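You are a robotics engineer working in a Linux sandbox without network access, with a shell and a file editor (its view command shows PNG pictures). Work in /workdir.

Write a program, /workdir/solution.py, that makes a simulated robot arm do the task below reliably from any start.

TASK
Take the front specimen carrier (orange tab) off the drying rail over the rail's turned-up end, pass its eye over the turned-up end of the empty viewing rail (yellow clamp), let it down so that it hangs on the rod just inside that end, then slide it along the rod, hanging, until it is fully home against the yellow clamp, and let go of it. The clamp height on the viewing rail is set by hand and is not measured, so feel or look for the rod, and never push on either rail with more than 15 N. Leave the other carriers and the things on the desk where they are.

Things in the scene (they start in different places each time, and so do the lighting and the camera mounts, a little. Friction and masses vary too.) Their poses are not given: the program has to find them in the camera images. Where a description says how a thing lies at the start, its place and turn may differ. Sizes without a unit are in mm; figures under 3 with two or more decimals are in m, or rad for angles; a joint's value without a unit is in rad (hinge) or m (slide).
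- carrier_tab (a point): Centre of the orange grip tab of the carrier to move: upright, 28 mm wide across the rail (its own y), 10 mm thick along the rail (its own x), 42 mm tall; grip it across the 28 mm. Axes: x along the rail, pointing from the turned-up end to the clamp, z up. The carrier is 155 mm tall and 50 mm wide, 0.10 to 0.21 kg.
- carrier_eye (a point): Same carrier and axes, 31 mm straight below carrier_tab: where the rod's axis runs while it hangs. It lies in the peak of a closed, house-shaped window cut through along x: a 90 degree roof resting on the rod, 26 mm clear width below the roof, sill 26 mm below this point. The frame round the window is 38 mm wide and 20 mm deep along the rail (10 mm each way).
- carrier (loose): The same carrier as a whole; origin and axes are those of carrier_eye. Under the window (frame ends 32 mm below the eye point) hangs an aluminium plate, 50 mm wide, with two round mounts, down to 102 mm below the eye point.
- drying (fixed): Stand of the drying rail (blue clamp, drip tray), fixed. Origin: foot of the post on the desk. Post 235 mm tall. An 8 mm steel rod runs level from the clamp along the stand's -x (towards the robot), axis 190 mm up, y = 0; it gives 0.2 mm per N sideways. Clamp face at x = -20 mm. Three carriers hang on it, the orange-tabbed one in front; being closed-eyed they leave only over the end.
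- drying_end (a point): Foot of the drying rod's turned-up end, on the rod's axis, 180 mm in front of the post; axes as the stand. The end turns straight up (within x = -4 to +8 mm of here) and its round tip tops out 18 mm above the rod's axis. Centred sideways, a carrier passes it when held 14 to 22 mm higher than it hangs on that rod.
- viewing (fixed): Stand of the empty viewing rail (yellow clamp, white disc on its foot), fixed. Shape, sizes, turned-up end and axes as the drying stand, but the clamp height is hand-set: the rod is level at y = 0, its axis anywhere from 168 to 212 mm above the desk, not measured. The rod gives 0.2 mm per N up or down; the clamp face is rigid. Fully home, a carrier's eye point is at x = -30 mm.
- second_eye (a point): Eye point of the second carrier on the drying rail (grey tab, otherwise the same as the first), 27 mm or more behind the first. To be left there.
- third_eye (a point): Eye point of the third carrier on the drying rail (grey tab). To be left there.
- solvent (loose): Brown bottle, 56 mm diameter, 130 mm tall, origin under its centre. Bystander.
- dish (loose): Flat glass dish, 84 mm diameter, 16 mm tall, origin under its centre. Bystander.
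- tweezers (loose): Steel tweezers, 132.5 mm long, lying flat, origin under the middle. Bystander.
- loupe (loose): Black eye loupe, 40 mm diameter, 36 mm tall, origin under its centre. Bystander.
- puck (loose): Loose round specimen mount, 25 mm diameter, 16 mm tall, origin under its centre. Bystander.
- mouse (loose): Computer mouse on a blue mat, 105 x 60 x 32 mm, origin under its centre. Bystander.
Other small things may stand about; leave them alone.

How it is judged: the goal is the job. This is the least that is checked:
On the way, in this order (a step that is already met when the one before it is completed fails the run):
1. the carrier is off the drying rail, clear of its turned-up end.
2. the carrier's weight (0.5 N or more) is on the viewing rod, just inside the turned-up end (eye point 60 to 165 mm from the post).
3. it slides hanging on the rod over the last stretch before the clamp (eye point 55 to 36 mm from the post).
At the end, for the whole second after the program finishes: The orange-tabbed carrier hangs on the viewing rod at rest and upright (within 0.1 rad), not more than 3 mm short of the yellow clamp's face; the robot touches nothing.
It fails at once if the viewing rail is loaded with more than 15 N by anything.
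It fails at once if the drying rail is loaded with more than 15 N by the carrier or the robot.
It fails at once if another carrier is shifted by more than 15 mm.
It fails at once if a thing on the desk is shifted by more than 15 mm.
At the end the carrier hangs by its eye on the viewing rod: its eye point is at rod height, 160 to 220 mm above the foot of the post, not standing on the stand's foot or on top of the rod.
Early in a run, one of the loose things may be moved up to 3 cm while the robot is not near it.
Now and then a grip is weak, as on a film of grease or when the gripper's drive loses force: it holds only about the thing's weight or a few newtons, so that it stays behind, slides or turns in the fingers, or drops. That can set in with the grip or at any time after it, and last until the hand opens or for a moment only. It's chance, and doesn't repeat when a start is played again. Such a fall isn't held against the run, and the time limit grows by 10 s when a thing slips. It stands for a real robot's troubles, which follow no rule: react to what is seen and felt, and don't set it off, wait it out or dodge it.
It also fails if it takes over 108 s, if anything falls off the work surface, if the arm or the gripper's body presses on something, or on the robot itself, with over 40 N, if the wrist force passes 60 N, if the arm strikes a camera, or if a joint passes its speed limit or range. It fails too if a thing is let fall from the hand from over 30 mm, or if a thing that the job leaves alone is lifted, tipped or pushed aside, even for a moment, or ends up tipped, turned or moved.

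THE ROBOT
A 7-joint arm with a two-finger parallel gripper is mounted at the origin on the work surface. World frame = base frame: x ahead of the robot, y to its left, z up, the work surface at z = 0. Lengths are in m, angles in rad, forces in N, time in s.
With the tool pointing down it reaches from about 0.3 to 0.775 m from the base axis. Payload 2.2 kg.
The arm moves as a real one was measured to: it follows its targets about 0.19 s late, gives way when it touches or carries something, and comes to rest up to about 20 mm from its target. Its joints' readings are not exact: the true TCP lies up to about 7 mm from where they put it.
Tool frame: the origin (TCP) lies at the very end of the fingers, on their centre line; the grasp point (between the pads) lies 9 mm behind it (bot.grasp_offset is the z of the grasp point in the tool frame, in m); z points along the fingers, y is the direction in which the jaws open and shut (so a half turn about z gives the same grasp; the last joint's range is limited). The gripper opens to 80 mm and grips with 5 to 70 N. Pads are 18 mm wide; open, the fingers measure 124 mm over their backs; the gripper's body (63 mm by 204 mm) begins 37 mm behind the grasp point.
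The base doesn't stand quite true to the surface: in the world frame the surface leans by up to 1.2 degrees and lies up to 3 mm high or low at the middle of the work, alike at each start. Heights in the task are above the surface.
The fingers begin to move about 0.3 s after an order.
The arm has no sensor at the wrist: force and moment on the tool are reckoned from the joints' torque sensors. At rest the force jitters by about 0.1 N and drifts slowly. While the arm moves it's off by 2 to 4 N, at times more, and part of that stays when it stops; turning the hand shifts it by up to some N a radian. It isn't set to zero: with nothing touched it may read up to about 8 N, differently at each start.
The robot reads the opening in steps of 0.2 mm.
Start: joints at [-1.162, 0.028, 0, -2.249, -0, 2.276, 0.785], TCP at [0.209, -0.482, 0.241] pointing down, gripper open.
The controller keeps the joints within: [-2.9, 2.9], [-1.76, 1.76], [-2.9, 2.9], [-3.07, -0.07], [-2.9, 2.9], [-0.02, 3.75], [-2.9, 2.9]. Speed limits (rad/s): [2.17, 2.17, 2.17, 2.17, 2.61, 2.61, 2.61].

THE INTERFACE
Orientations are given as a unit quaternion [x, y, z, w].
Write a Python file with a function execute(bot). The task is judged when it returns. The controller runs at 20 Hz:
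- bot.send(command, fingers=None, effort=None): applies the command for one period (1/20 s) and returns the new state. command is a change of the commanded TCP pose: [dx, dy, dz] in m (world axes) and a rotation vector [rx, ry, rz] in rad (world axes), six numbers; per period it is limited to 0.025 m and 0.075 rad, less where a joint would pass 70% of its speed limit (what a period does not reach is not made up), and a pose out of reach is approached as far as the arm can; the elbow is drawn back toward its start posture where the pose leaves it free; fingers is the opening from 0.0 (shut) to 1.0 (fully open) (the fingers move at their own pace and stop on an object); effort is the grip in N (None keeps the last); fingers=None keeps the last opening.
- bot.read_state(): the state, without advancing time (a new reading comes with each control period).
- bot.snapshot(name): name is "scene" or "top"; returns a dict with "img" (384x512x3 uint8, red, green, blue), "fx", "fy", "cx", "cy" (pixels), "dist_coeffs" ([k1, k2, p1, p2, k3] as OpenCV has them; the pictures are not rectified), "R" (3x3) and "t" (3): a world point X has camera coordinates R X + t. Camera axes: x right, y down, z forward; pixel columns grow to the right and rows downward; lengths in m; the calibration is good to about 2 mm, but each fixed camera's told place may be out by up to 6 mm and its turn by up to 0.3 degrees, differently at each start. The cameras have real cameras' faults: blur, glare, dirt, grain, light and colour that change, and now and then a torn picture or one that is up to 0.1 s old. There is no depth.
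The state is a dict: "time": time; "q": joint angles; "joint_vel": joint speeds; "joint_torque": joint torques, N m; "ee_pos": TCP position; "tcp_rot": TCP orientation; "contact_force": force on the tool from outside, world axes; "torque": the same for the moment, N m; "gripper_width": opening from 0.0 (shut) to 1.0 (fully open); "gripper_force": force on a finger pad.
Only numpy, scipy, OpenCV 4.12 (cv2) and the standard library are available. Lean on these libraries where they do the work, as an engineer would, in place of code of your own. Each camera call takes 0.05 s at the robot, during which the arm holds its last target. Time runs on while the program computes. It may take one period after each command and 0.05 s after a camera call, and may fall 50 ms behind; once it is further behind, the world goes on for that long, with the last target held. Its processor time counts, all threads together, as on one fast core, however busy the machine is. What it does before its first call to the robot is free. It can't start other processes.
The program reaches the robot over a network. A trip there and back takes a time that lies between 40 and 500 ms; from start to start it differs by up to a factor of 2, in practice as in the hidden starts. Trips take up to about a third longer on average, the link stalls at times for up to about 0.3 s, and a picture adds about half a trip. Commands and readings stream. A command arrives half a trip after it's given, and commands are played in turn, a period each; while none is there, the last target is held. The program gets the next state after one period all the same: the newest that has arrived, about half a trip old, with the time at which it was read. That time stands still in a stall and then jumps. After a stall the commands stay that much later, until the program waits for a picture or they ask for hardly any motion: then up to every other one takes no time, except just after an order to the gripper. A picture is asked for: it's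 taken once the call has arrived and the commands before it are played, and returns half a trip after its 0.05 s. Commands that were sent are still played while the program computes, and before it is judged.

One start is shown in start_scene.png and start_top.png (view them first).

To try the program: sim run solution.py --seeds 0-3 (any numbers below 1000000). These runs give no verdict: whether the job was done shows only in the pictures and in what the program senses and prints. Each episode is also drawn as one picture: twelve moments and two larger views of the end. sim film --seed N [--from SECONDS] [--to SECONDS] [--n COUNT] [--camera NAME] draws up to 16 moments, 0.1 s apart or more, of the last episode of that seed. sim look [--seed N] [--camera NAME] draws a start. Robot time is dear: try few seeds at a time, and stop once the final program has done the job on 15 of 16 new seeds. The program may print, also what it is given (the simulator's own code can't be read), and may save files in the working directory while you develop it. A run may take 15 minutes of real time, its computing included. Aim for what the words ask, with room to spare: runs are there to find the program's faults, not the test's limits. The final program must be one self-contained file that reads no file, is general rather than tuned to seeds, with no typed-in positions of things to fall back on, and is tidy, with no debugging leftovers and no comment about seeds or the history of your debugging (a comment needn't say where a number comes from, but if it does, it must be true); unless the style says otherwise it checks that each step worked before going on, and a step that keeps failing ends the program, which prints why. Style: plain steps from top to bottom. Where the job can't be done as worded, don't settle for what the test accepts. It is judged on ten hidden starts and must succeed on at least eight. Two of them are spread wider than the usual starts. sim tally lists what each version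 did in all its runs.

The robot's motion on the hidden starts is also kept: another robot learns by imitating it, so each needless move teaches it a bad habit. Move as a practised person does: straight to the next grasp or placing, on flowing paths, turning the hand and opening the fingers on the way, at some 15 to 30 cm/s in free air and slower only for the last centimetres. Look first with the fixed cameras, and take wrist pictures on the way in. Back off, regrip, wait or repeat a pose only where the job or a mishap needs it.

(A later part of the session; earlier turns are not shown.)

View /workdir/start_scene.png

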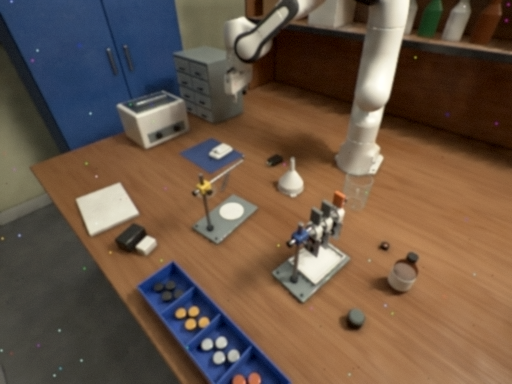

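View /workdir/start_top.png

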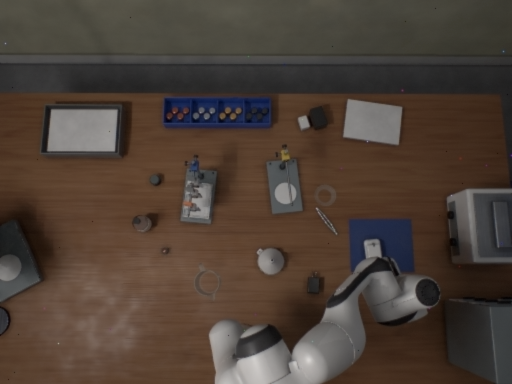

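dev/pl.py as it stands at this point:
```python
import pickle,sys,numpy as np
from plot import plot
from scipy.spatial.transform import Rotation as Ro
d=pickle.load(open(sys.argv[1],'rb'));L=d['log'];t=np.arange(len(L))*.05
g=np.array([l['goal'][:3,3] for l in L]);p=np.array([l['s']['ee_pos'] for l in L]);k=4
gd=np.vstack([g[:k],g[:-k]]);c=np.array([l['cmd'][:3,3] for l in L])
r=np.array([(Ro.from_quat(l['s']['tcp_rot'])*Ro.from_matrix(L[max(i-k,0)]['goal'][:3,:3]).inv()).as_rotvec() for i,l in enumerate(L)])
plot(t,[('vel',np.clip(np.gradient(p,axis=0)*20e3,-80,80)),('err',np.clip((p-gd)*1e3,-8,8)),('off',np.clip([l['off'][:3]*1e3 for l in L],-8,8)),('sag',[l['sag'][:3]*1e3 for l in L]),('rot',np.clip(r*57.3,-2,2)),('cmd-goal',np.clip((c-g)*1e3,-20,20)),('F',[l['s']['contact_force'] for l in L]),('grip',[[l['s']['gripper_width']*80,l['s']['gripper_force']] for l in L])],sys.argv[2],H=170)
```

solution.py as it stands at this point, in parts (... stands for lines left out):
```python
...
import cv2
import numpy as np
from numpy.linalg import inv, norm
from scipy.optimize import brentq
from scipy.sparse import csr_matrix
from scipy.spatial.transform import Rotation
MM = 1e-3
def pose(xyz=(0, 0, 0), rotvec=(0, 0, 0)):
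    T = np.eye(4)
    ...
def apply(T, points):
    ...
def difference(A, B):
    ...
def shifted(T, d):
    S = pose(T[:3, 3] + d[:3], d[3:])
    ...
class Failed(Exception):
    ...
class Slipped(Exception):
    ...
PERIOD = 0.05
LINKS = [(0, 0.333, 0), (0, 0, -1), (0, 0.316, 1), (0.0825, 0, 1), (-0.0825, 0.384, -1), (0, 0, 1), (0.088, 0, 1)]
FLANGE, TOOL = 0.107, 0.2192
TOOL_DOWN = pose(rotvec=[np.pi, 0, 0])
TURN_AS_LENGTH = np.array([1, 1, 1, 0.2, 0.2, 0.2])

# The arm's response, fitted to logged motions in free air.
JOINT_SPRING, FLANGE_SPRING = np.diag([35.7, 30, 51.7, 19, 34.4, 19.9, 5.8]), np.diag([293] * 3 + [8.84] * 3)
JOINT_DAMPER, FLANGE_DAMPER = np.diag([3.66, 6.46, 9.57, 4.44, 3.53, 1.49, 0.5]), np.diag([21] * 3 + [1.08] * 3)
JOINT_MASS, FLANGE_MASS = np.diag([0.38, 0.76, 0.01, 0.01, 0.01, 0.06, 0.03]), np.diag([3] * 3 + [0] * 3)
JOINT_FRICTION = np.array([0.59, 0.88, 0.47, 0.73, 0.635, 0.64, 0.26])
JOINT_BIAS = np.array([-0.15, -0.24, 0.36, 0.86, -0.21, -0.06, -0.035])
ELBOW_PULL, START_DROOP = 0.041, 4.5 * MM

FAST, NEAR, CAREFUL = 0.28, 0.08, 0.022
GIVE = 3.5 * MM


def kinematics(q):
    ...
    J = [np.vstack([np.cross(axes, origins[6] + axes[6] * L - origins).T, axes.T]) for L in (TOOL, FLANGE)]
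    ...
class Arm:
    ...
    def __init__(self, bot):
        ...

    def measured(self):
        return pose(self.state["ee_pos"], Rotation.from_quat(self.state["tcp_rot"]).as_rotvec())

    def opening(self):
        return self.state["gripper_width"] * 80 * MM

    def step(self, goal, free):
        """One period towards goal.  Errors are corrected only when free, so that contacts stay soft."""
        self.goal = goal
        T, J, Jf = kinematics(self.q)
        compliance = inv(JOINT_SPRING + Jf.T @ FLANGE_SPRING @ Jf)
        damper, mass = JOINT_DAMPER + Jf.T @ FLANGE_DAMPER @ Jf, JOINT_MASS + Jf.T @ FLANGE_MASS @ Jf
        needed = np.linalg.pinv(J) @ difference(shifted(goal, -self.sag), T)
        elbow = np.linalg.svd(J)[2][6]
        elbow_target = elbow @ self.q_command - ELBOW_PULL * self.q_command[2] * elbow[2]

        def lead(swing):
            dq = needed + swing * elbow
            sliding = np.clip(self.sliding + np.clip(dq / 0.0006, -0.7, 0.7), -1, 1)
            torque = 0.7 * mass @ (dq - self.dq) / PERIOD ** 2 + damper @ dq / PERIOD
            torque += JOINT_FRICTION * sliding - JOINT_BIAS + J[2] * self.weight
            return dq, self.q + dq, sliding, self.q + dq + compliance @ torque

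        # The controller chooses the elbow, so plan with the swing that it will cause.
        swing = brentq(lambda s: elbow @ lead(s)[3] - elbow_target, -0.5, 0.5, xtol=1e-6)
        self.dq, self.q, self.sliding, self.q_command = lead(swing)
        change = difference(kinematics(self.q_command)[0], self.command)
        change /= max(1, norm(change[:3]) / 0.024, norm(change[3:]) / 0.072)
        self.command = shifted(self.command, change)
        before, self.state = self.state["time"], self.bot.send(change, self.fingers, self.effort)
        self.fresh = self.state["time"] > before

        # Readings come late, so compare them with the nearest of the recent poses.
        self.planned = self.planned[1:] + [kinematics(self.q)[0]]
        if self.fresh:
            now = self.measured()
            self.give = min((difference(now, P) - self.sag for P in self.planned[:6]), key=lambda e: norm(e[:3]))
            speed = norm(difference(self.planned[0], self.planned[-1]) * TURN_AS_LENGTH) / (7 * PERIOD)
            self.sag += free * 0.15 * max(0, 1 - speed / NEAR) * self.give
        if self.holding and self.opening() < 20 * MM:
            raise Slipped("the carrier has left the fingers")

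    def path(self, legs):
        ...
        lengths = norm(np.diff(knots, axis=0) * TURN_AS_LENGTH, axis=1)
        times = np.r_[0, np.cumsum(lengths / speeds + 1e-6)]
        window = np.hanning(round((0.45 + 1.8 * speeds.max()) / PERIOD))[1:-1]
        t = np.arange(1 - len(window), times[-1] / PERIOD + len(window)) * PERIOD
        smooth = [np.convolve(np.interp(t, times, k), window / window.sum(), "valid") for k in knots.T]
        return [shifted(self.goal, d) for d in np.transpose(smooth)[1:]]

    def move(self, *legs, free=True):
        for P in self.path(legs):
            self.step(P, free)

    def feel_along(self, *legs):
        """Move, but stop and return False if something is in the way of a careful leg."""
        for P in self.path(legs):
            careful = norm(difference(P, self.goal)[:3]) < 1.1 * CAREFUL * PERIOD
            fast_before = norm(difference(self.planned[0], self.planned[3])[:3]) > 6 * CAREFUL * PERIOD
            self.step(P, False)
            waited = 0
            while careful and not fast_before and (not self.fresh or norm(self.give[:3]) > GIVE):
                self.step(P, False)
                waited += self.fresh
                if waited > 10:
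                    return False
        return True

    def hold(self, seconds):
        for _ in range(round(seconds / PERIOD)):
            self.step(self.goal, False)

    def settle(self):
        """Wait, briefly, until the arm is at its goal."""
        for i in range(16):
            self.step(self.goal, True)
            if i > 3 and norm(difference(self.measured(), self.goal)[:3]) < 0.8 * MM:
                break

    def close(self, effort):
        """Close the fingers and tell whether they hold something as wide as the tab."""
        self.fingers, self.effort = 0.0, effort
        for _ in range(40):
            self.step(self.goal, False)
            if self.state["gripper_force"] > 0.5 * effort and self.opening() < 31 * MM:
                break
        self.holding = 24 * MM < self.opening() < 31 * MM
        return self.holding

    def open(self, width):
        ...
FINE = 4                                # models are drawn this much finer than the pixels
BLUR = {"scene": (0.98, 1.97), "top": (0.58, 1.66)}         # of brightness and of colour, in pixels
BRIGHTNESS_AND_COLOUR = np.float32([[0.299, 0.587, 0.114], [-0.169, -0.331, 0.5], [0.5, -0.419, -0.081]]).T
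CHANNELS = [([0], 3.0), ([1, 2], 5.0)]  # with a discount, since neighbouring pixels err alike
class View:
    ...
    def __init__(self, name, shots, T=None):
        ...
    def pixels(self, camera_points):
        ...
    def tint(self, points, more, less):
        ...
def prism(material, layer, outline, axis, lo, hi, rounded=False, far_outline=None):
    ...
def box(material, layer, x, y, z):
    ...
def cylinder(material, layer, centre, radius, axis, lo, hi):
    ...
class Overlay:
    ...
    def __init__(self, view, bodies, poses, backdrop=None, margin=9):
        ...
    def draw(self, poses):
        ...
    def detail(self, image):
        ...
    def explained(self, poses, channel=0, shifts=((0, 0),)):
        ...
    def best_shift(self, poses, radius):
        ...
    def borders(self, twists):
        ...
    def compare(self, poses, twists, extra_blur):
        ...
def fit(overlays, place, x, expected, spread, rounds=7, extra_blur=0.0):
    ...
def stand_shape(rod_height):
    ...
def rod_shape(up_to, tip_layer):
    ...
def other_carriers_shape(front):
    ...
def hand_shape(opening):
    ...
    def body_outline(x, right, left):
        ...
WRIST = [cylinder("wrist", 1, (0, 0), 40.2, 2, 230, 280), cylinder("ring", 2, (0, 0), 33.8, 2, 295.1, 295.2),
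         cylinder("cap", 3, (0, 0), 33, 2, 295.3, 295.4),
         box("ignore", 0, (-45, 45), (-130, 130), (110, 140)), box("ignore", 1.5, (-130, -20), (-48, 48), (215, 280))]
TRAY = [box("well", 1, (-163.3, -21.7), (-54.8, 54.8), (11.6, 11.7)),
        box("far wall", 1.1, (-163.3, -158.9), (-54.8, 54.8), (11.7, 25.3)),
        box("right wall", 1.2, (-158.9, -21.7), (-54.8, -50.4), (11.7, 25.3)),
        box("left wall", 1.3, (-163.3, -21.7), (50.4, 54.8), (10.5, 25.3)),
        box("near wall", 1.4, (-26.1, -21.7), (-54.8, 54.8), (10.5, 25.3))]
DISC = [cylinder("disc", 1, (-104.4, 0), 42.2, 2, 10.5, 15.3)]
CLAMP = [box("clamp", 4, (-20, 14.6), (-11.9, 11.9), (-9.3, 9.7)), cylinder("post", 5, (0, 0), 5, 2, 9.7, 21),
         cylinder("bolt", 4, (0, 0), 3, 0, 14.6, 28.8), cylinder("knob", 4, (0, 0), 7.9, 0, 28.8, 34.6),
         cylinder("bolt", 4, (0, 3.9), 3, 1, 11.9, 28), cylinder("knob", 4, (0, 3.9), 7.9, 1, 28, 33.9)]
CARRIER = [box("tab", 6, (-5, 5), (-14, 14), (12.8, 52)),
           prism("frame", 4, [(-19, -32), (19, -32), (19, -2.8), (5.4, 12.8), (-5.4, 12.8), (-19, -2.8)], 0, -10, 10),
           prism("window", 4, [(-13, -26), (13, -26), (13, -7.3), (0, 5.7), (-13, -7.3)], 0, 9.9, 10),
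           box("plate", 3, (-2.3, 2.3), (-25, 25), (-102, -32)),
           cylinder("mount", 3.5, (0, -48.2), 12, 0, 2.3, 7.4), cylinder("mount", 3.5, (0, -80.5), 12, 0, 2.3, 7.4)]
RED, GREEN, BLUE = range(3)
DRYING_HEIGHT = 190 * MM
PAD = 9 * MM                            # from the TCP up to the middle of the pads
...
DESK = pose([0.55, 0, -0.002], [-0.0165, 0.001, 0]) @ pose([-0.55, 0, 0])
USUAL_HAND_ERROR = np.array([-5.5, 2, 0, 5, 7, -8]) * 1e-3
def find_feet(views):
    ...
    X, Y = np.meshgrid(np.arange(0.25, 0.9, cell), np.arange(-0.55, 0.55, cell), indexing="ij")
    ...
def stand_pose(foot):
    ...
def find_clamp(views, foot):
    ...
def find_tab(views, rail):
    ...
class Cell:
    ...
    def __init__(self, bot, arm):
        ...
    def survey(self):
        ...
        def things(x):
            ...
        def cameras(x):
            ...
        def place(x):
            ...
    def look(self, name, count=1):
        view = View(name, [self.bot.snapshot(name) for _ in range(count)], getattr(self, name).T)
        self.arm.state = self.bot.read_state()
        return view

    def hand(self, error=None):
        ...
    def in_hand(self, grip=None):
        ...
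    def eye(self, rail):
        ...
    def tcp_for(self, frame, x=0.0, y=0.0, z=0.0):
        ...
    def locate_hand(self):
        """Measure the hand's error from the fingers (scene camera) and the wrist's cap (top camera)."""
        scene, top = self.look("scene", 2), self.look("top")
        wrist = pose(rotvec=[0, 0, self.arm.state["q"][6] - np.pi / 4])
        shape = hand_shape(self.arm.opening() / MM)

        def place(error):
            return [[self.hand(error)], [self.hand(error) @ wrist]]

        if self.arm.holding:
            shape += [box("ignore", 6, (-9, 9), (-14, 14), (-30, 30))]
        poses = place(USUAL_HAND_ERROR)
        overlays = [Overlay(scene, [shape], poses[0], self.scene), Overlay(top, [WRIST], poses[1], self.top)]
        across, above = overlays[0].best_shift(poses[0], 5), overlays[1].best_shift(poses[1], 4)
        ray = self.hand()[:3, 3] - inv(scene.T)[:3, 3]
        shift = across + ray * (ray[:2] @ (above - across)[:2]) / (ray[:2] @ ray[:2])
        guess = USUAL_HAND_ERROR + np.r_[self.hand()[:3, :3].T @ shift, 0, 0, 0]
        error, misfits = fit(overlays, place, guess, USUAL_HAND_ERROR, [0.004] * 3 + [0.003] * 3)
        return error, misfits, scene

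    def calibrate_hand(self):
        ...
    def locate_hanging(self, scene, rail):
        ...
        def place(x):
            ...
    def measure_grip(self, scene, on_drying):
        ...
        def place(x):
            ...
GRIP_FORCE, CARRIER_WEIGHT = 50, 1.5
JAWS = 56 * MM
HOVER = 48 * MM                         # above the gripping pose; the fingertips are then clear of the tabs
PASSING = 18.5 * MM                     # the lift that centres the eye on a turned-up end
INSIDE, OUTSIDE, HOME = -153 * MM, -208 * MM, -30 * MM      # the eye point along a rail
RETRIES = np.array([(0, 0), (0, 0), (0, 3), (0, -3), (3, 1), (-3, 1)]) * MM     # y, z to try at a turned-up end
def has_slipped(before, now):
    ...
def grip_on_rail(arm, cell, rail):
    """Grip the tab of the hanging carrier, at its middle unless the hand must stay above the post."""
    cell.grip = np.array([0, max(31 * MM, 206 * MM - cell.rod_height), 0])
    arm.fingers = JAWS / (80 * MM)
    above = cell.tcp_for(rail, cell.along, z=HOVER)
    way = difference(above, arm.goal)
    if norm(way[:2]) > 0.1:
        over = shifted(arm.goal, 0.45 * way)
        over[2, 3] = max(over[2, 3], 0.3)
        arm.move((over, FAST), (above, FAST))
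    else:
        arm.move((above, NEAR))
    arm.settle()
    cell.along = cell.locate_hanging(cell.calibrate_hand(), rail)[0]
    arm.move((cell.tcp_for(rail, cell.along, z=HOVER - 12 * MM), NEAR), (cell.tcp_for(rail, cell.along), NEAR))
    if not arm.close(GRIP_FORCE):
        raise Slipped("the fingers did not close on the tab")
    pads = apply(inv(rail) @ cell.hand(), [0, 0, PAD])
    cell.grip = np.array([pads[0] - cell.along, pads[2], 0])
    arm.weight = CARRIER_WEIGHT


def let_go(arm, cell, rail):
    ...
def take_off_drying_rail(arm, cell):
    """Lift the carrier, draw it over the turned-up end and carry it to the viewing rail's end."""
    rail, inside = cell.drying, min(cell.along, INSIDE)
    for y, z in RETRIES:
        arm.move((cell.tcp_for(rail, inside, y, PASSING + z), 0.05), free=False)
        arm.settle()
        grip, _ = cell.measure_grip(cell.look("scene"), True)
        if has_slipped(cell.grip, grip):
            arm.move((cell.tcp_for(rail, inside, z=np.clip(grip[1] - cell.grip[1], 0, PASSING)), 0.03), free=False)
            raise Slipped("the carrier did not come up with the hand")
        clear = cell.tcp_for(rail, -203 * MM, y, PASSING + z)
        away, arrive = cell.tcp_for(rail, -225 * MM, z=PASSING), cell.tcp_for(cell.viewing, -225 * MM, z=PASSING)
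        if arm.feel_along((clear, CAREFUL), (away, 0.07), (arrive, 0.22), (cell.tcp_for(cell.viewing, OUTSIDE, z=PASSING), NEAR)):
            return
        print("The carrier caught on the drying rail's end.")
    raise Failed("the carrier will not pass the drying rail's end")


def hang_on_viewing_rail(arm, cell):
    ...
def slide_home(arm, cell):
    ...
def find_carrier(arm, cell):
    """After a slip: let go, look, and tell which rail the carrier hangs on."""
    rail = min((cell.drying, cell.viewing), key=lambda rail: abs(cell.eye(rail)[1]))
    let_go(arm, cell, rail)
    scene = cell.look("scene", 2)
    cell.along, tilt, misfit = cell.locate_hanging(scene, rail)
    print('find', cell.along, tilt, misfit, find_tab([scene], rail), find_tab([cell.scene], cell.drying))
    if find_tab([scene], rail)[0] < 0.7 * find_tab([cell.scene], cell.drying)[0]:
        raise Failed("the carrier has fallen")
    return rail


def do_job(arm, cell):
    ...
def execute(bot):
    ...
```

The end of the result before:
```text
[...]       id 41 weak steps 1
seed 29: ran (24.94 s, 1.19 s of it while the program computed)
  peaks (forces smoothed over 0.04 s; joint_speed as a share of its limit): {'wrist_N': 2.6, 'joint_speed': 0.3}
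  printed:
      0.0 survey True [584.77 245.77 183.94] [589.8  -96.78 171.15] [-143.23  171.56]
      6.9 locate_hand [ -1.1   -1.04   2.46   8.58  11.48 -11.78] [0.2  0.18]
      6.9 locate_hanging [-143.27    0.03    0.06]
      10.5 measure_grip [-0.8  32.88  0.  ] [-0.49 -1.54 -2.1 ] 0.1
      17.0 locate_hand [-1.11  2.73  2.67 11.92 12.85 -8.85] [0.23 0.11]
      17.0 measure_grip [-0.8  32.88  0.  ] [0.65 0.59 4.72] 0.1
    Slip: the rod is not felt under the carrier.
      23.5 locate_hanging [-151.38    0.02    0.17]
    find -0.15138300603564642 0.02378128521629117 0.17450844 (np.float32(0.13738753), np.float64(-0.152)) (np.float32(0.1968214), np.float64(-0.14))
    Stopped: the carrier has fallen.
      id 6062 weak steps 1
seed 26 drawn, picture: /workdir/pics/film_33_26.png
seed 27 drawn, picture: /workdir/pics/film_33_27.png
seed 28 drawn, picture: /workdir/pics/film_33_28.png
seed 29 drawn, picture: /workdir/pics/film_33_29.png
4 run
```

```bash
cd /workdir; cat > dev/ev.py <<'E'
import sys,pickle,glob;sys.path.insert(0,'.')
import solution as S
from solution import *
np.set_printoptions(precision=1,suppress=True,linewidth=200)
def P(s): return pose(s['ee_pos'],Rotation.from_quat(s['tcp_rot']).as_rotvec())
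class FB:
    def __init__(s,shots,state): s.q=list(shots);s.s=state
    def snapshot(s,n):
        i=[k for k,(m,_) in enumerate(s.q) if m==n][0];return s.q.pop(i)[1]
    def read_state(s): return s.s
def load(f):
    """survey shots, looks {tag:(shots,state)}, truths"""
    d=pickle.load(open(f,'rb'));L=d['log'];looks={}
    if 'shots' in d:
        sh=d['shots'];sv=[(n,x) for n,x,_,_ in sh[:5]];groups={}
        for n,x,s,k in sh[5:]: groups.setdefault(k,[]).append((n,x,s))
        ks=sorted(groups)
        for tag,k in zip(('hover','lifted','front','end'),ks): looks[tag]=([(n,x) for n,x,_ in groups[k]],groups[k][-1][2],[s for *_,s in groups[k]])
        gi=[i for i,l in enumerate(L) if l['s']['gripper_force']>25][0]
        oz=[(l['off'][2],i) for i,l in enumerate(L) if i>ks[2]+40 and i<ks[2]+110 and abs(np.linalg.norm(l['goal'][:3,3]-L[i-3]['goal'][:3,3]))<3e-4]
        T=dict(grip=P(L[gi]['s']),hung=P(L[max(oz)[1]]['s']))
        ox=min((l['off'][0],i) for i,l in enumerate(L) if i>ks[2]+100 and l['s']['gripper_force']>25) if len(L)>ks[2]+160 else (0,0)
        if ox[0]<-.003: T['home']=P(L[ox[1]]['s'])
    else:
        sv=[('scene',x) for x in d['scene']]+[('top',x) for x in d['top']]
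        for tag,n,sc,tp,s in d['pics']: looks[tag]=([('scene',x) for x in sc]+[('top',x) for x in tp],s,[s])
        T={}
        if 'truth' in d:
            t=d['truth'];T=dict(grip=t['grip'],hung=t['view',3],home=t['home'])
    return sv,looks,T
def cell_for(sv,looks):
    b=FB(sv,looks['hover'][1]);a=Arm(b);c=Cell(b,a);c.survey();return c
def at(c,look,hold=False):
    c.bot=FB(look[0],look[1]);c.arm.state=look[1];c.arm.holding=hold
if __name__=='__main__':
  for f in sorted(glob.glob('data/[gr]*.pkl')):
    sv,looks,T=load(f);c=cell_for(sv,looks);print(f,c.drying[:2,3]*1e3,c.viewing[:2,3]*1e3)
    for k,l in looks.items(): print('   ',k,[(s['ee_pos']-l[1]['ee_pos'])*1e3 for s in l[2][:-1]])
    for hold in(False,True):
        at(c,looks['hover']);c.calibrate_hand();e0=c.hand_error;E=lambda e:TOOL_DOWN@pose(e[:3],e[3:])
        Gp=inv(T['grip']@E(e0))@c.drying@pose([c.along,0,0]);Gp[1,3]=0
        at(c,looks['front'],hold);c.calibrate_hand();e1=c.hand_error
        for e in (e0,e1): print('  ',hold,e*1e3,'hung yz',(inv(c.viewing)@T['hung']@E(e)@Gp)[1:3,3]*1e3,'home',(inv(c.viewing)@T['home']@E(e)@Gp)[:3,3]*1e3+[30,0,0] if 'home' in T else '')
E
export OMP_NUM_THREADS=1 OPENBLAS_NUM_THREADS=1; python3 dev/ev.py; python3 dev/pl.py data/r6062.pkl z1.png
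```

View /workdir/z1.png

```text
data/g4634.pkl [687.7 154.7] [ 677.6 -113.1]
    hover []
    lifted []
    front []
    end []
   False [-8.6 -1.8 -0.1  6.6  7.8 -7.9] hung yz [-6.2 -4.5] home [ 0.6 -6.1 -2.8]
   False [-7.   3.2  1.4  7.8  6.7 -6.6] hung yz [-1.2 -3. ] home [ 2.3 -1.1 -1.3]
   True [-8.7 -1.8 -0.2  6.6  7.8 -7.9] hung yz [-6.2 -4.5] home [ 0.6 -6.1 -2.8]
   True [-6.9  3.1  1.7  7.8  6.1 -6.1] hung yz [-1.3 -2.6] home [ 2.4 -1.1 -1. ]
data/g5712.pkl [673.7 236.4] [664.2 -11.9]
    hover []
    lifted []
    front []
    end []
   False [ -4.9  -0.8   0.7   6.7  11.7 -16.3] hung yz [-2.8 -2.6] home [ 1.1 -3.3 -0.8]
   False [-4.8  0.8  2.   5.5  8.6 -9.2] hung yz [-1.2 -1.3] home [ 1.2 -1.8  0.5]
   True [ -4.9  -0.7   0.7   7.   11.7 -16.3] hung yz [-2.7 -2.6] home [ 1.1 -3.3 -0.8]
   True [-4.7  0.7  2.2  3.9  7.8 -9.5] hung yz [-1.4 -1.2] home [ 1.3 -1.9  0.7]
data/r0041.pkl [627.5 282.9] [579.5 -67. ]
    hover [array([ 0.2, -0.1,  0.2]), array([-0.1,  0.1,  0. ])]
    lifted []
    front [array([0. , 0.4, 0.1]), array([0., 0., 0.])]
    end [array([ 0.3, -0. ,  0.4])]
   False [ -4.9   2.9   1.2   3.    8.5 -13.4] hung yz [-6.9 -3. ] home [-2.3 -7.1 -1.4]
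   False [-1.7  8.4  1.3 10.3  8.4 -5.1] hung yz [-1.3 -3. ] home [ 0.8 -1.5 -1.4]
   True [ -4.9   2.9   1.2   3.    8.5 -13.4] hung yz [-6.9 -3. ] home [-2.3 -7.1 -1.4]
   True [-1.3  8.3  1.5  9.9  6.9 -3.8] hung yz [-1.4 -2.8] home [ 1.3 -1.6 -1.2]
data/r1796.pkl [673.6 204.2] [680.4 -75.2]
    hover [array([-0.2, -0.2,  0.2]), array([-0.1,  0.2,  0. ])]
    lifted []
    front [array([0.1, 0. , 0. ]), array([0., 0., 0.])]
    end [array([0.3, 0.1, 0.4])]
   False [-2.9  3.2  0.6  8.9  7.5 -8.6] hung yz [-3.2 -3.1] home [ 4.6 -3.5 -1.2]
   False [-1.4  6.3  0.2  8.7  8.5 -6. ] hung yz [-0.1 -3.5] home [ 6.1 -0.4 -1.6]
   True [-2.9  3.2  0.5  9.   7.6 -7.9] hung yz [-3.2 -3.1] home [ 4.6 -3.5 -1.2]
   True [-1.   6.   0.1  8.1  7.3 -5. ] hung yz [-0.4 -3.5] home [ 6.6 -0.7 -1.7]
data/r5564.pkl [632.5  69.1] [ 651.6 -184.9]
    hover [array([ 0. , -0.1, -0. ]), array([-0.,  0., -0.])]
    lifted []
    front [array([ 0. ,  0.1, -0.1]), array([-0., -0.,  0.])]
    end [array([ 0.3, -0.1,  0.4])]
   False [-5.8  4.6 -1.1  5.6 10.1 -9.3] hung yz [-2.9 -4.1] home [ 2.4 -3.2 -2.4]
   False [ -5.3   5.9   0.4   3.3   8.  -10.4] hung yz [-1.7 -2.7] home [ 2.9 -2.  -0.9]
   True [-5.8  4.6 -1.1  5.6 10.1 -9.3] hung yz [-2.9 -4.1] home [ 2.4 -3.2 -2.4]
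   True [ -6.2   6.3   0.3   5.8  10.4 -11.5] hung yz [-1.2 -2.7] home [ 2.  -1.5 -1. ]
data/r6062.pkl [584.8 245.8] [589.8 -96.8]
    hover [array([-0. , -0.4,  0.3]), array([-0. , -0.1, -0. ])]
    lifted []
    front [array([ 0. ,  0.4, -0.1]), array([ 0.,  0., -0.])]
    end [array([ 0.3, -0. ,  0.3])]
   False [ -1.1  -1.    2.5   8.6  11.5 -11.8] hung yz [-4.3 -4.2] home 
   False [-1.3  2.9  2.3 12.6 13.6 -8.3] hung yz [-0.3 -4.4] home 
   True [ -1.2  -1.    2.4   8.5  12.  -11.9] hung yz [-4.3 -4.2] home 
   True [-1.1  2.7  2.7 11.9 12.9 -9. ] hung yz [-0.4 -4. ] home
```

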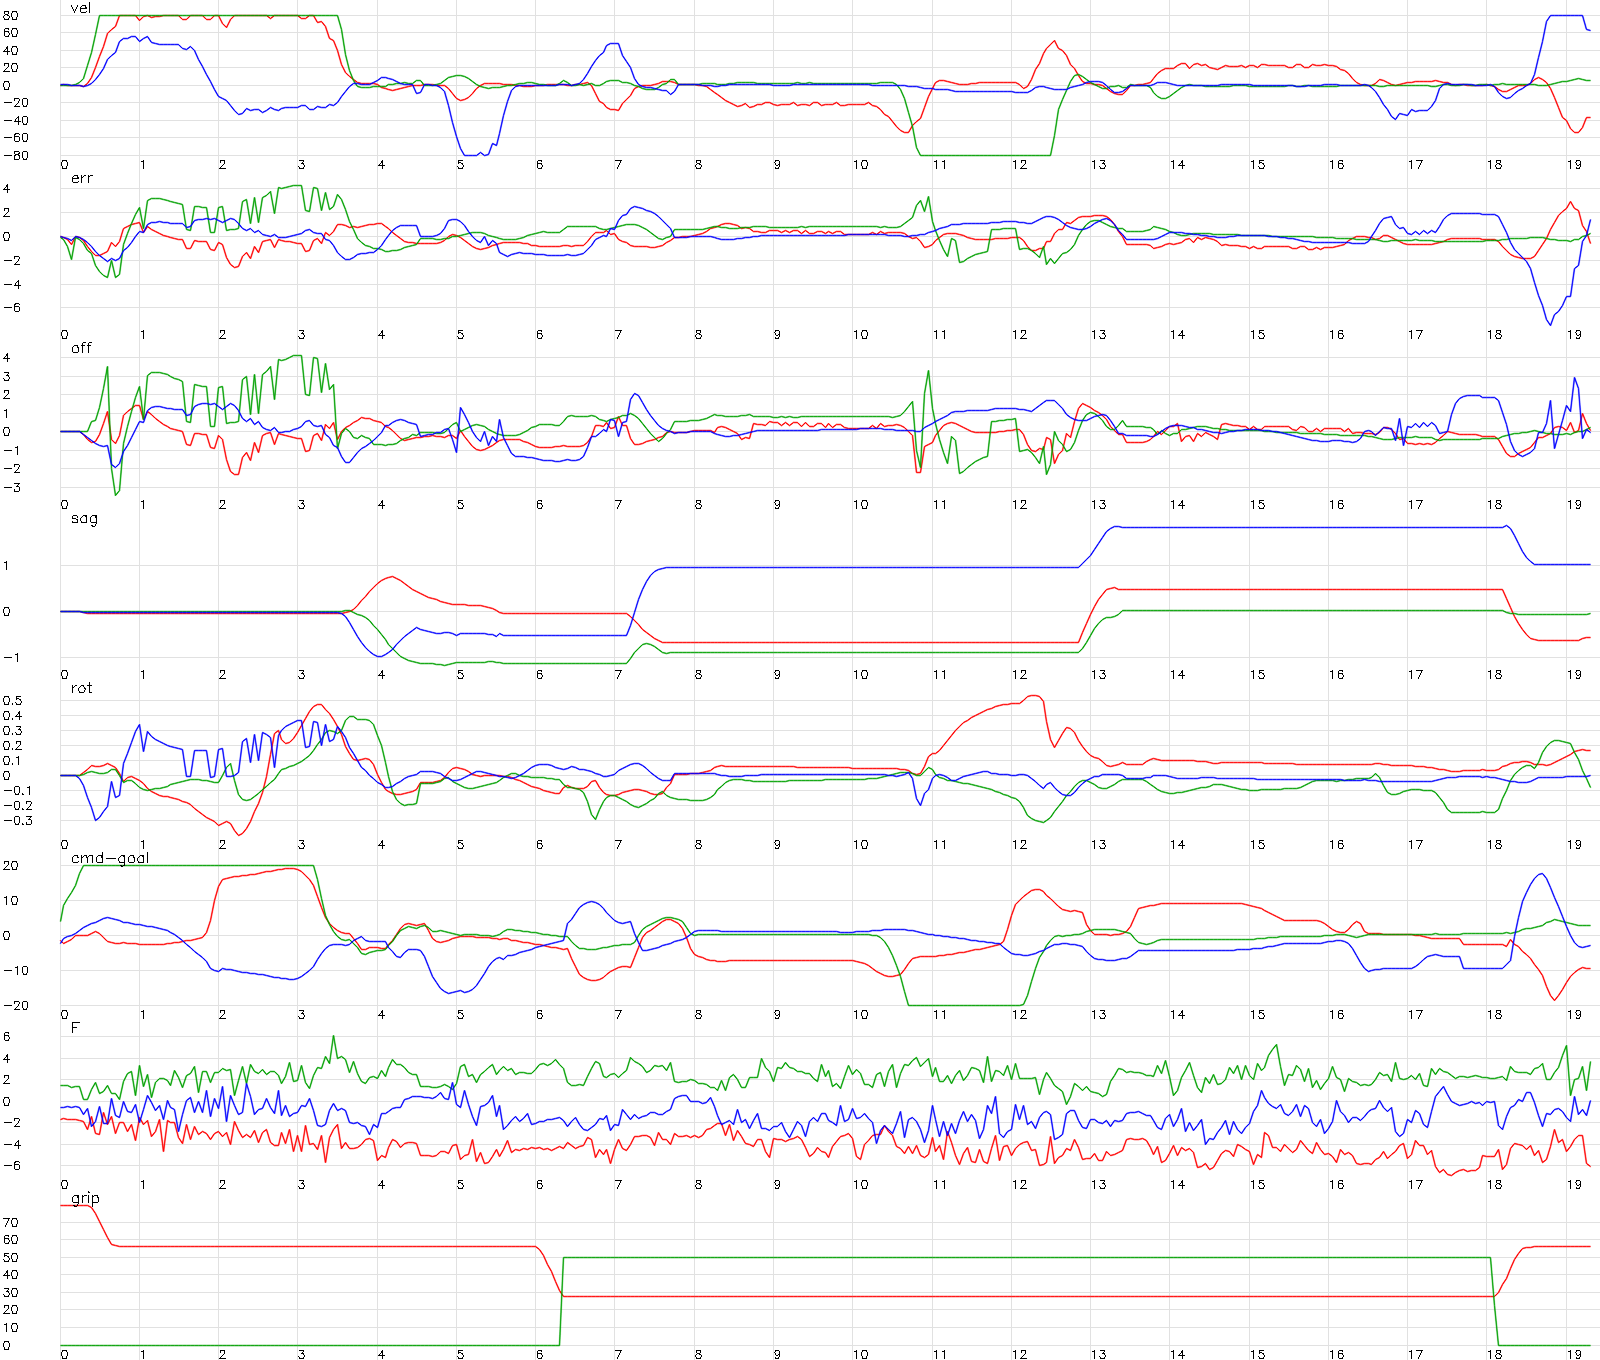

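```bash
cd /workdir; python3 - <<'E'
s=open('solution.py').read()
def rep(a,b,n=1):
    global s
    assert s.count(a)>=1,a
    s=s.replace(a,b)
a=s.index("JOINT_SPRING, FL");b=s.index("ELBOW_PULL, S")
s=s[:a]+'''JOINT_SPRING, FLANGE_SPRING = np.diag([46.4, 39, 67.2, 24.7, 44.7, 25.9, 7.5]), np.diag([381] * 3 + [11.5] * 3)
JOINT_DAMPER, FLANGE_DAMPER = np.diag([4.76, 8.4, 12.4, 5.77, 4.59, 1.94, 0.65]), np.diag([27.3] * 3 + [1.4] * 3)
JOINT_MASS, FLANGE_MASS = np.diag([0.49, 0.99, 0.01, 0.01, 0.01, 0.08, 0.04]), np.diag([3.9] * 3 + [0] * 3)
JOINT_FRICTION = np.array([0.77, 1.14, 0.61, 0.95, 0.83, 0.83, 0.34])
JOINT_BIAS = np.array([-0.2, -0.31, 0.47, 1.12, -0.27, -0.08, -0.05])
'''+s[b:]
a=s.index("    def settle(");b=s.index("    def close(")
s=s[:a]+'''    def at_rest(self):
        """Read the state after a wait in free air, and take what is left of the way as the model's error."""
        self.state = self.bot.read_state()
        self.sag = difference(self.measured(), self.planned[-1])
        self.goal, self.give = self.measured(), np.zeros(6)

'''+s[b:]
rep("    def step(self, goal, free):\n        \"\"\"One period towards goal.  Errors are corrected only when free, so that contacts stay soft.\"\"\"","    def step(self, goal):\n        \"\"\"One period towards goal.  Errors are not fed back here, so that contacts stay soft.\"\"\"")
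rep('''            speed = norm(difference(self.planned[0], self.planned[-1]) * TURN_AS_LENGTH) / (7 * PERIOD)
            self.sag += free * 0.15 * max(0, 1 - speed / NEAR) * self.give
''','')
rep("def move(self, *legs, free=True)","def move(self, *legs)");rep("self.step(P, free)","self.step(P)");rep("(P, False)","(P)");rep("(self.goal, False)","(self.goal)")
rep(",\n             free=False)",")");rep(", free=False","")
rep("    arm.settle()\n","    arm.hold(0.15)\n")
rep("        self.arm.state = self.bot.read_state()\n","        self.arm.at_rest()\n")
rep('scene, top = self.look("scene", 2), self.look("top")','top, scene = self.look("top"), self.look("scene", 2)')
rep("if arm.feel_along((clear, CAREFUL),","if arm.feel_along((cell.tcp_for(rail, inside - 4 * MM, y, PASSING + z), CAREFUL), (clear, CAREFUL),")
rep('''            arm.move((cell.tcp_for(rail, INSIDE, z=-6 * MM), 0.03))
            arm.hold(0.25)
            if (rail[:3, :3].T @ arm.give[:3])[2] < 2 * MM:
                raise Slipped("the rod is not felt under the carrier")
            return sound
''','''            for depth in (7 * MM, 11 * MM):
                arm.move((cell.tcp_for(rail, INSIDE, z=-depth), 0.03))
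                arm.hold(0.2)
                if (rail[:3, :3].T @ arm.give[:3])[2] > 2.5 * MM:
                    return sound
            raise Slipped("the rod is not felt under the carrier")
''')
rep("< 0.7 * find_tab([cell.scene], cell.drying)[0]","< 0")
open('solution.py','w').write(s)
s=open('dev/wrap.py').read().replace("goal,free","goal");open('dev/wrap.py','w').write(s)
E
cat solution.py dev/wrap.py > dev/run.py; sim run dev/run.py --seeds 1,23,24,30,31,32,33,34
```

```text
seed 1: ran (43.94 s, 1.85 s of it while the program computed)
  peaks (forces smoothed over 0.04 s; joint_speed as a share of its limit): {'wrist_N': 2.24, 'joint_speed': 0.14}
  printed:
      0.0 survey True [ 662.35 -199.81  191.21] [674.27 145.39 173.06] [-147.58  177.55]
      5.2 locate_hand [-2.4   6.11 -2.    0.64  3.71 -8.91] [0.3  0.51]
      5.2 locate_hanging [-147.91    0.01    0.24]
      8.3 measure_grip [-1.01 30.17  0.  ] [  0.78   4.62 -48.81] 0.22
    Slip: the carrier did not come up with the hand.
      11.3 locate_hanging [-152.9     0.02    0.24]
    find -0.15290110298174855 0.017560761552154563 0.2434363 (np.float32(0.1468026), np.float64(-0.156)) (np.float32(0.16318128), np.float64(-0.148))
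      13.0 locate_hand [-2.2   6.5  -2.19  2.3   3.76 -7.41] [0.34 0.5 ]
      13.0 locate_hanging [-152.95    0.01    0.24]
      16.1 measure_grip [-1.49 30.73  0.  ] [  0.95   4.6  -43.62] 0.2
    Slip: the carrier did not come up with the hand.
      19.1 locate_hanging [-153.48    0.01    0.25]
    find -0.15348238715495663 0.012695574261522886 0.24678238 (np.float32(0.1485221), np.float64(-0.156)) (np.float32(0.16318128), np.float64(-0.148))
      20.8 locate_hand [-1.9   6.2  -2.01  1.15  4.03 -8.83] [0.35 0.5 ]
      20.8 locate_hanging [-153.53    0.01    0.24]
      23.9 measure_grip [-1.29 30.75  0.  ] [  1.08   5.5  -81.41] 0.2
    Slip: the carrier did not come up with the hand.
      26.9 locate_hanging [-154.98    0.02    0.24]
    find -0.15497733196030666 0.015128406119702792 0.24410747 (np.float32(0.14743601), np.float64(-0.158)) (np.float32(0.16318128), np.float64(-0.148))
      28.5 locate_hand [-1.97  6.54 -2.27  3.16  4.5  -7.7 ] [0.32 0.41]
      28.5 locate_hanging [-155.03    0.01    0.25]
      31.6 measure_grip [-1.27 30.77  0.  ] [  0.28   3.97 -43.53] 0.19
    Slip: the carrier did not come up with the hand.
      34.7 locate_hanging [-155.38    0.03    0.25]
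    find -0.15538378522410584 0.03095831544008063 0.2507386 (np.float32(0.15137573), np.float64(-0.158)) (np.float32(0.16318128), np.float64(-0.148))
      36.3 locate_hand [-2.01  6.3  -2.28  1.91  3.86 -7.1 ] [0.3  0.47]
      36.3 locate_hanging [-155.32    0.02    0.25]
      39.4 measure_grip [-1.28 30.79  0.  ] [  0.72   4.81 -28.89] 0.21
    Slip: the carrier did not come up with the hand.
      42.5 locate_hanging [-156.79    0.01    0.24]
    find -0.15679247660034296 0.014656484957162146 0.23867123 (np.float32(0.15212944), np.float64(-0.16)) (np.float32(0.16318128), np.float64(-0.148))
    Stopped: the carrier did not get home in five tries.
      id 7942 weak steps 0
seed 23: ran (27.11 s, 1.45 s of it while the program computed)
  peaks (forces smoothed over 0.04 s; joint_speed as a share of its limit): {'wrist_N': 5.1, 'joint_speed': 0.32}
  printed:
      0.0 survey True [601.47 277.84 183.39] [597.78  11.97 194.47] [-137.55  196.69]
      6.5 locate_hand [ -4.71  -0.97   1.58   6.8   13.14 -17.3 ] [0.18 0.31]
      6.5 locate_hanging [-137.25    0.02    0.23]
      9.8 measure_grip [-1.64 29.39  0.  ] [ 2.02 -0.15  2.51] 0.07
      15.4 locate_hand [ -5.95   1.74   1.15   7.34  11.28 -11.46] [0.12 0.28]
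      15.4 measure_grip [-1.64 29.39  0.  ] [ 2.25 -0.01 21.29] 0.04
      hung [-152.86   -1.2    -3.71] [-0.04 -1.17  3.06]
      home [-28.68  -1.78  -1.23]
      25.7 locate_hanging [-29.     0.01   0.23]
    Done: the carrier hangs at the yellow clamp (gap seen: -1.0 mm).
      id 2980 weak steps 0
seed 24: ran (29.02 s, 1.38 s of it while the program computed)
  peaks (forces smoothed over 0.04 s; joint_speed as a share of its limit): {'wrist_N': 6.21, 'joint_speed': 0.24}
  printed:
      0.0 survey True [612.63 -55.16 188.87] [598.22 216.41 179.96] [-128.81  185.55]
      6.2 locate_hand [-5.35  7.61  0.34  7.    8.67 -7.55] [0.25 0.25]
      6.2 locate_hanging [-128.68    0.02    0.16]
      9.8 measure_grip [-1.06 29.25  0.  ] [ 0.95  1.29 -2.87] 0.18
      16.0 locate_hand [ -5.05   3.2    1.79   4.4    8.53 -10.53] [0.28 0.27]
      16.0 measure_grip [-1.06 29.25  0.  ] [ 1.16 -0.41 -8.99] 0.2
      hung [-153.15   -0.07   -2.12] [-0.23  0.06  4.65]
      home [-27.11  -1.72   0.76]
      27.5 locate_hanging [-29.09   0.03   0.21]
    Done: the carrier hangs at the yellow clamp (gap seen: -0.9 mm).
      id 3919 weak steps 2
seed 30: ran (35.1 s, 1.65 s of it while the program computed)
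  peaks (forces smoothed over 0.04 s; joint_speed as a share of its limit): {'wrist_N': 5.48, 'joint_speed': 0.29}
  printed:
      0.0 survey True [583.2  252.48 183.83] [615.71  11.54 189.32] [-134.37  191.55]
      6.6 locate_hand [ -6.16   2.5   -0.34  10.02  13.18 -13.22] [0.49 0.42]
      6.6 locate_hanging [-134.67    0.04    0.07]
      9.9 measure_grip [-1.32 31.3   0.  ] [   0.77    8.62 -109.84] 0.15
    Slip: the carrier did not come up with the hand.
      12.9 locate_hanging [-148.05    0.01    0.1 ]
    find -0.14804545171237637 0.010868550765519036 0.10034959 (np.float32(0.2443427), np.float64(-0.146)) (np.float32(0.22573733), np.float64(-0.132))
      14.6 locate_hand [ -5.4    2.54  -0.46  10.14  11.12 -10.19] [0.43 0.42]
      14.6 locate_hanging [-148.68    0.02    0.07]
      17.8 measure_grip [-1.44 30.98  0.  ] [ 1.44  1.8  43.3 ] 0.13
      23.5 locate_hand [-6.06  2.73  0.9   6.58 11.28 -9.01] [0.34 0.42]
      23.5 measure_grip [-1.44 30.98  0.  ] [ 3.09  2.75 22.28] 0.13
      hung [-152.85   -1.85   -2.15] [-0.22 -1.78  4.63]
      home [-27.86  -3.23   0.65]
      33.7 locate_hanging [-28.92   0.01   0.27]
    Done: the carrier hangs at the yellow clamp (gap seen: -1.1 mm).
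      id 6761 weak steps 16
seed 31: ran (26.79 s, 1.27 s of it while the program computed)
  peaks (forces smoothed over 0.04 s; joint_speed as a share of its limit): {'wrist_N': 5.13, 'joint_speed': 0.23}
  printed:
      0.0 survey True [ 669.23 -212.51  191.41] [682.64  79.61 169.24] [-141.46  172.66]
      5.2 locate_hand [ 0.17  2.49  0.22  7.29  8.43 -7.57] [0.37 0.5 ]
      5.2 locate_hanging [-142.19    0.02    0.24]
      8.4 measure_grip [-1.19 32.41  0.  ] [1.44 2.78 8.53] 0.27
      14.3 locate_hand [ -1.17  -0.78   0.59   5.31   9.87 -10.12] [0.25 0.51]
      14.3 measure_grip [-1.19 32.41  0.  ] [ 1.48  0.62 16.1 ] 0.11
      hung [-153.17    0.5    -5.9 ] [-0.27  0.7   4.58]
      home [-29.76  -0.84  -3.06]
      25.4 locate_hanging [-29.86   0.02   0.25]
    Done: the carrier hangs at the yellow clamp (gap seen: -0.1 mm).
      id 8878 weak steps 1
seed 32: ran (35.86 s, 1.61 s of it while the program computed)
  peaks (forces smoothed over 0.04 s; joint_speed as a share of its limit): {'wrist_N': 3.17, 'joint_speed': 0.27}
  printed:
      0.0 survey True [603.47 187.25 184.88] [ 638.09 -170.26  187.9 ] [-133.54  187.15]
      6.5 locate_hand [ -5.3    3.12   1.25   5.28  11.84 -11.2 ] [0.34 0.44]
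      6.5 locate_hanging [-133.13    0.03    0.11]
      9.9 measure_grip [-1.54 29.58  0.  ] [2.32 2.22 8.46] 0.11
      15.9 locate_hand [-4.07  6.37  4.19  5.71  7.51 -6.92] [0.13 0.4 ]
      15.9 measure_grip [-1.54 29.58  0.  ] [ 2.98  5.   12.43] 0.07
    The carrier has shifted in the fingers.
      17.6 locate_hand [-3.6   6.16  3.23  6.79  7.25 -6.54] [0.11 0.41]
      17.6 measure_grip [ 1.44 34.57 12.43] [  0.    -1.47 -12.46] 0.06
    Slip: the grip has to be renewed.
      24.8 locate_hanging [-150.65    0.01    0.21]
    find -0.15065154136513967 0.012215510340681938 0.20515949 (np.float32(0.23651388), np.float64(-0.15)) (np.float32(0.22690527), np.float64(-0.132))
      26.7 locate_hand [-4.28  6.81  3.35  6.63  6.5  -8.63] [0.16 0.41]
      26.7 locate_hanging [-150.33    0.02    0.23]
      hung [-150.3     0.14    0.  ] [-1.78  0.31 -0.18]
      home [-28.94  -0.01   1.97]
      34.4 locate_hanging [-30.4    0.02   0.24]
    Done: the carrier hangs at the yellow clamp (gap seen: 0.4 mm).
      id 4075 weak steps 2
seed 33: ran (63.02 s, 2.64 s of it while the program computed)
  peaks (forces smoothed over 0.04 s; joint_speed as a share of its limit): {'wrist_N': 8.14, 'joint_speed': 0.4}
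  printed:
      0.0 survey True [ 694.08 -123.85  189.93] [686.11 187.78 186.84] [-137.1   192.04]
      5.8 locate_hand [-5.63  2.47  0.48  4.66  4.93 -8.68] [0.31 0.33]
      5.8 locate_hanging [-136.96    0.01    0.17]
      9.4 measure_grip [-0.8  31.56  0.  ] [ 0.56  2.7  12.14] 0.23
      15.2 locate_hand [ -5.01  -0.63  -0.02   5.79  12.99 -13.62] [0.48 0.35]
      15.2 measure_grip [-0.8  31.56  0.  ] [   0.73    4.67 -445.69] 0.28
    The carrier has shifted in the fingers.
      17.9 locate_hand [-6.41 -0.18 -3.14  5.17  8.66 -7.8 ] [0.26 0.44]
      17.9 measure_grip [  -0.08   36.23 -445.69] [  0.1   26.38 391.92] 0.12
    The carrier has shifted in the fingers.
      20.6 locate_hand [ -5.41  -0.62  -0.82   3.99  12.55 -12.27] [0.42 0.31]
      20.6 measure_grip [  0.02  62.6  -53.76] [   0.52    0.13 -446.82] 0.27
    The carrier has shifted in the fingers.
    Slip: the grip has to be renewed.
      29.3 locate_hanging [-88.32   0.     0.32]
    find -0.08831730404947837 0.0042130190381236676 0.31664708 (np.float32(0.113993), np.float64(-0.088)) (np.float32(0.20448191), np.float64(-0.136))
      31.8 locate_hand [ -6.05   0.07  -0.65   6.81  14.05 -12.82] [0.45 0.43]
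      31.8 locate_hanging [-88.88   0.01   0.39]
    Slip: the fingers did not close on the tab.
      37.5 locate_hanging [-157.35    0.07    0.26]
    find -0.15735423904752918 0.0692812650929381 0.26116732 (np.float32(0.115778774), np.float64(-0.158)) (np.float32(0.20448191), np.float64(-0.136))
      39.5 locate_hand [ -5.61   0.42  -0.27   4.82  14.01 -13.3 ] [0.43 0.37]
      39.5 locate_hanging [-89.04   0.     0.33]
    Slip: the fingers did not close on the tab.
      45.8 locate_hanging [-88.51   0.     0.36]
    find -0.08851313960142754 0.0007288424841777672 0.35623282 (np.float32(0.10895816), np.float64(-0.09)) (np.float32(0.20448191), np.float64(-0.136))
      47.5 locate_hand [ -6.46  -0.06  -0.98   6.99  14.19 -12.48] [0.42 0.42]
      47.5 locate_hanging [-89.47   0.01   0.36]
    Slip: the fingers did not close on the tab.
      53.1 locate_hanging [-157.43    0.08    0.25]
    find -0.15743312440163107 0.08090764024429593 0.2535653 (np.float32(0.11803545), np.float64(-0.158)) (np.float32(0.20448191), np.float64(-0.136))
      55.2 locate_hand [ -5.87   0.33  -0.6    7.23  14.49 -13.71] [0.42 0.34]
      55.2 locate_hanging [-88.81   0.     0.33]
    Slip: the fingers did not close on the tab.
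      61.5 locate_hanging [-89.65   0.01   0.31]
    find -0.08965378018397785 0.00921428720129736 0.30930597 (np.float32(0.1085225), np.float64(-0.094)) (np.float32(0.20448191), np.float64(-0.136))
    Stopped: the carrier did not get home in five tries.
      id 7880 weak steps 162
seed 34: ran (27.32 s, 1.29 s of it while the program computed)
  peaks (forces smoothed over 0.04 s; joint_speed as a share of its limit): {'wrist_N': 3.95, 'joint_speed': 0.26}
  printed:
      0.0 survey True [609.21 200.83 184.65] [638.88 -97.6  186.17] [-125.01  186.62]
      6.2 locate_hand [-5.77 -2.56  0.99  5.48  6.62 -8.5 ] [0.29 0.14]
      6.2 locate_hanging [-124.42    0.01    0.25]
      9.7 measure_grip [-1.09 31.71  0.  ] [ 2.87  0.74 -2.18] 0.11
      15.7 locate_hand [-2.93  1.33  1.43  3.38  3.2  -4.84] [0.19 0.19]
      15.7 measure_grip [-1.09 31.71  0.  ] [ 3.21  0.86 10.38] 0.08
      hung [-153.39   -1.24   -3.08] [-0.29 -1.25  3.69]
      home [-27.77  -1.44  -0.64]
      25.9 locate_hanging [-28.47   0.02   0.21]
    Done: the carrier hangs at the yellow clamp (gap seen: -1.5 mm).
      id 8887 weak steps 1
seed 1 drawn, picture: /workdir/pics/film_41_1.png
seed 23 drawn, picture: /workdir/pics/film_41_23.png
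seed 24 drawn, picture: /workdir/pics/film_41_24.png
seed 30 drawn, picture: /workdir/pics/film_41_30.png
seed 31 drawn, picture: /workdir/pics/film_41_31.png
seed 32 drawn, picture: /workdir/pics/film_41_32.png
seed 33 drawn, picture: /workdir/pics/film_41_33.png
seed 34 drawn, picture: /workdir/pics/film_41_34.png
8 run
```

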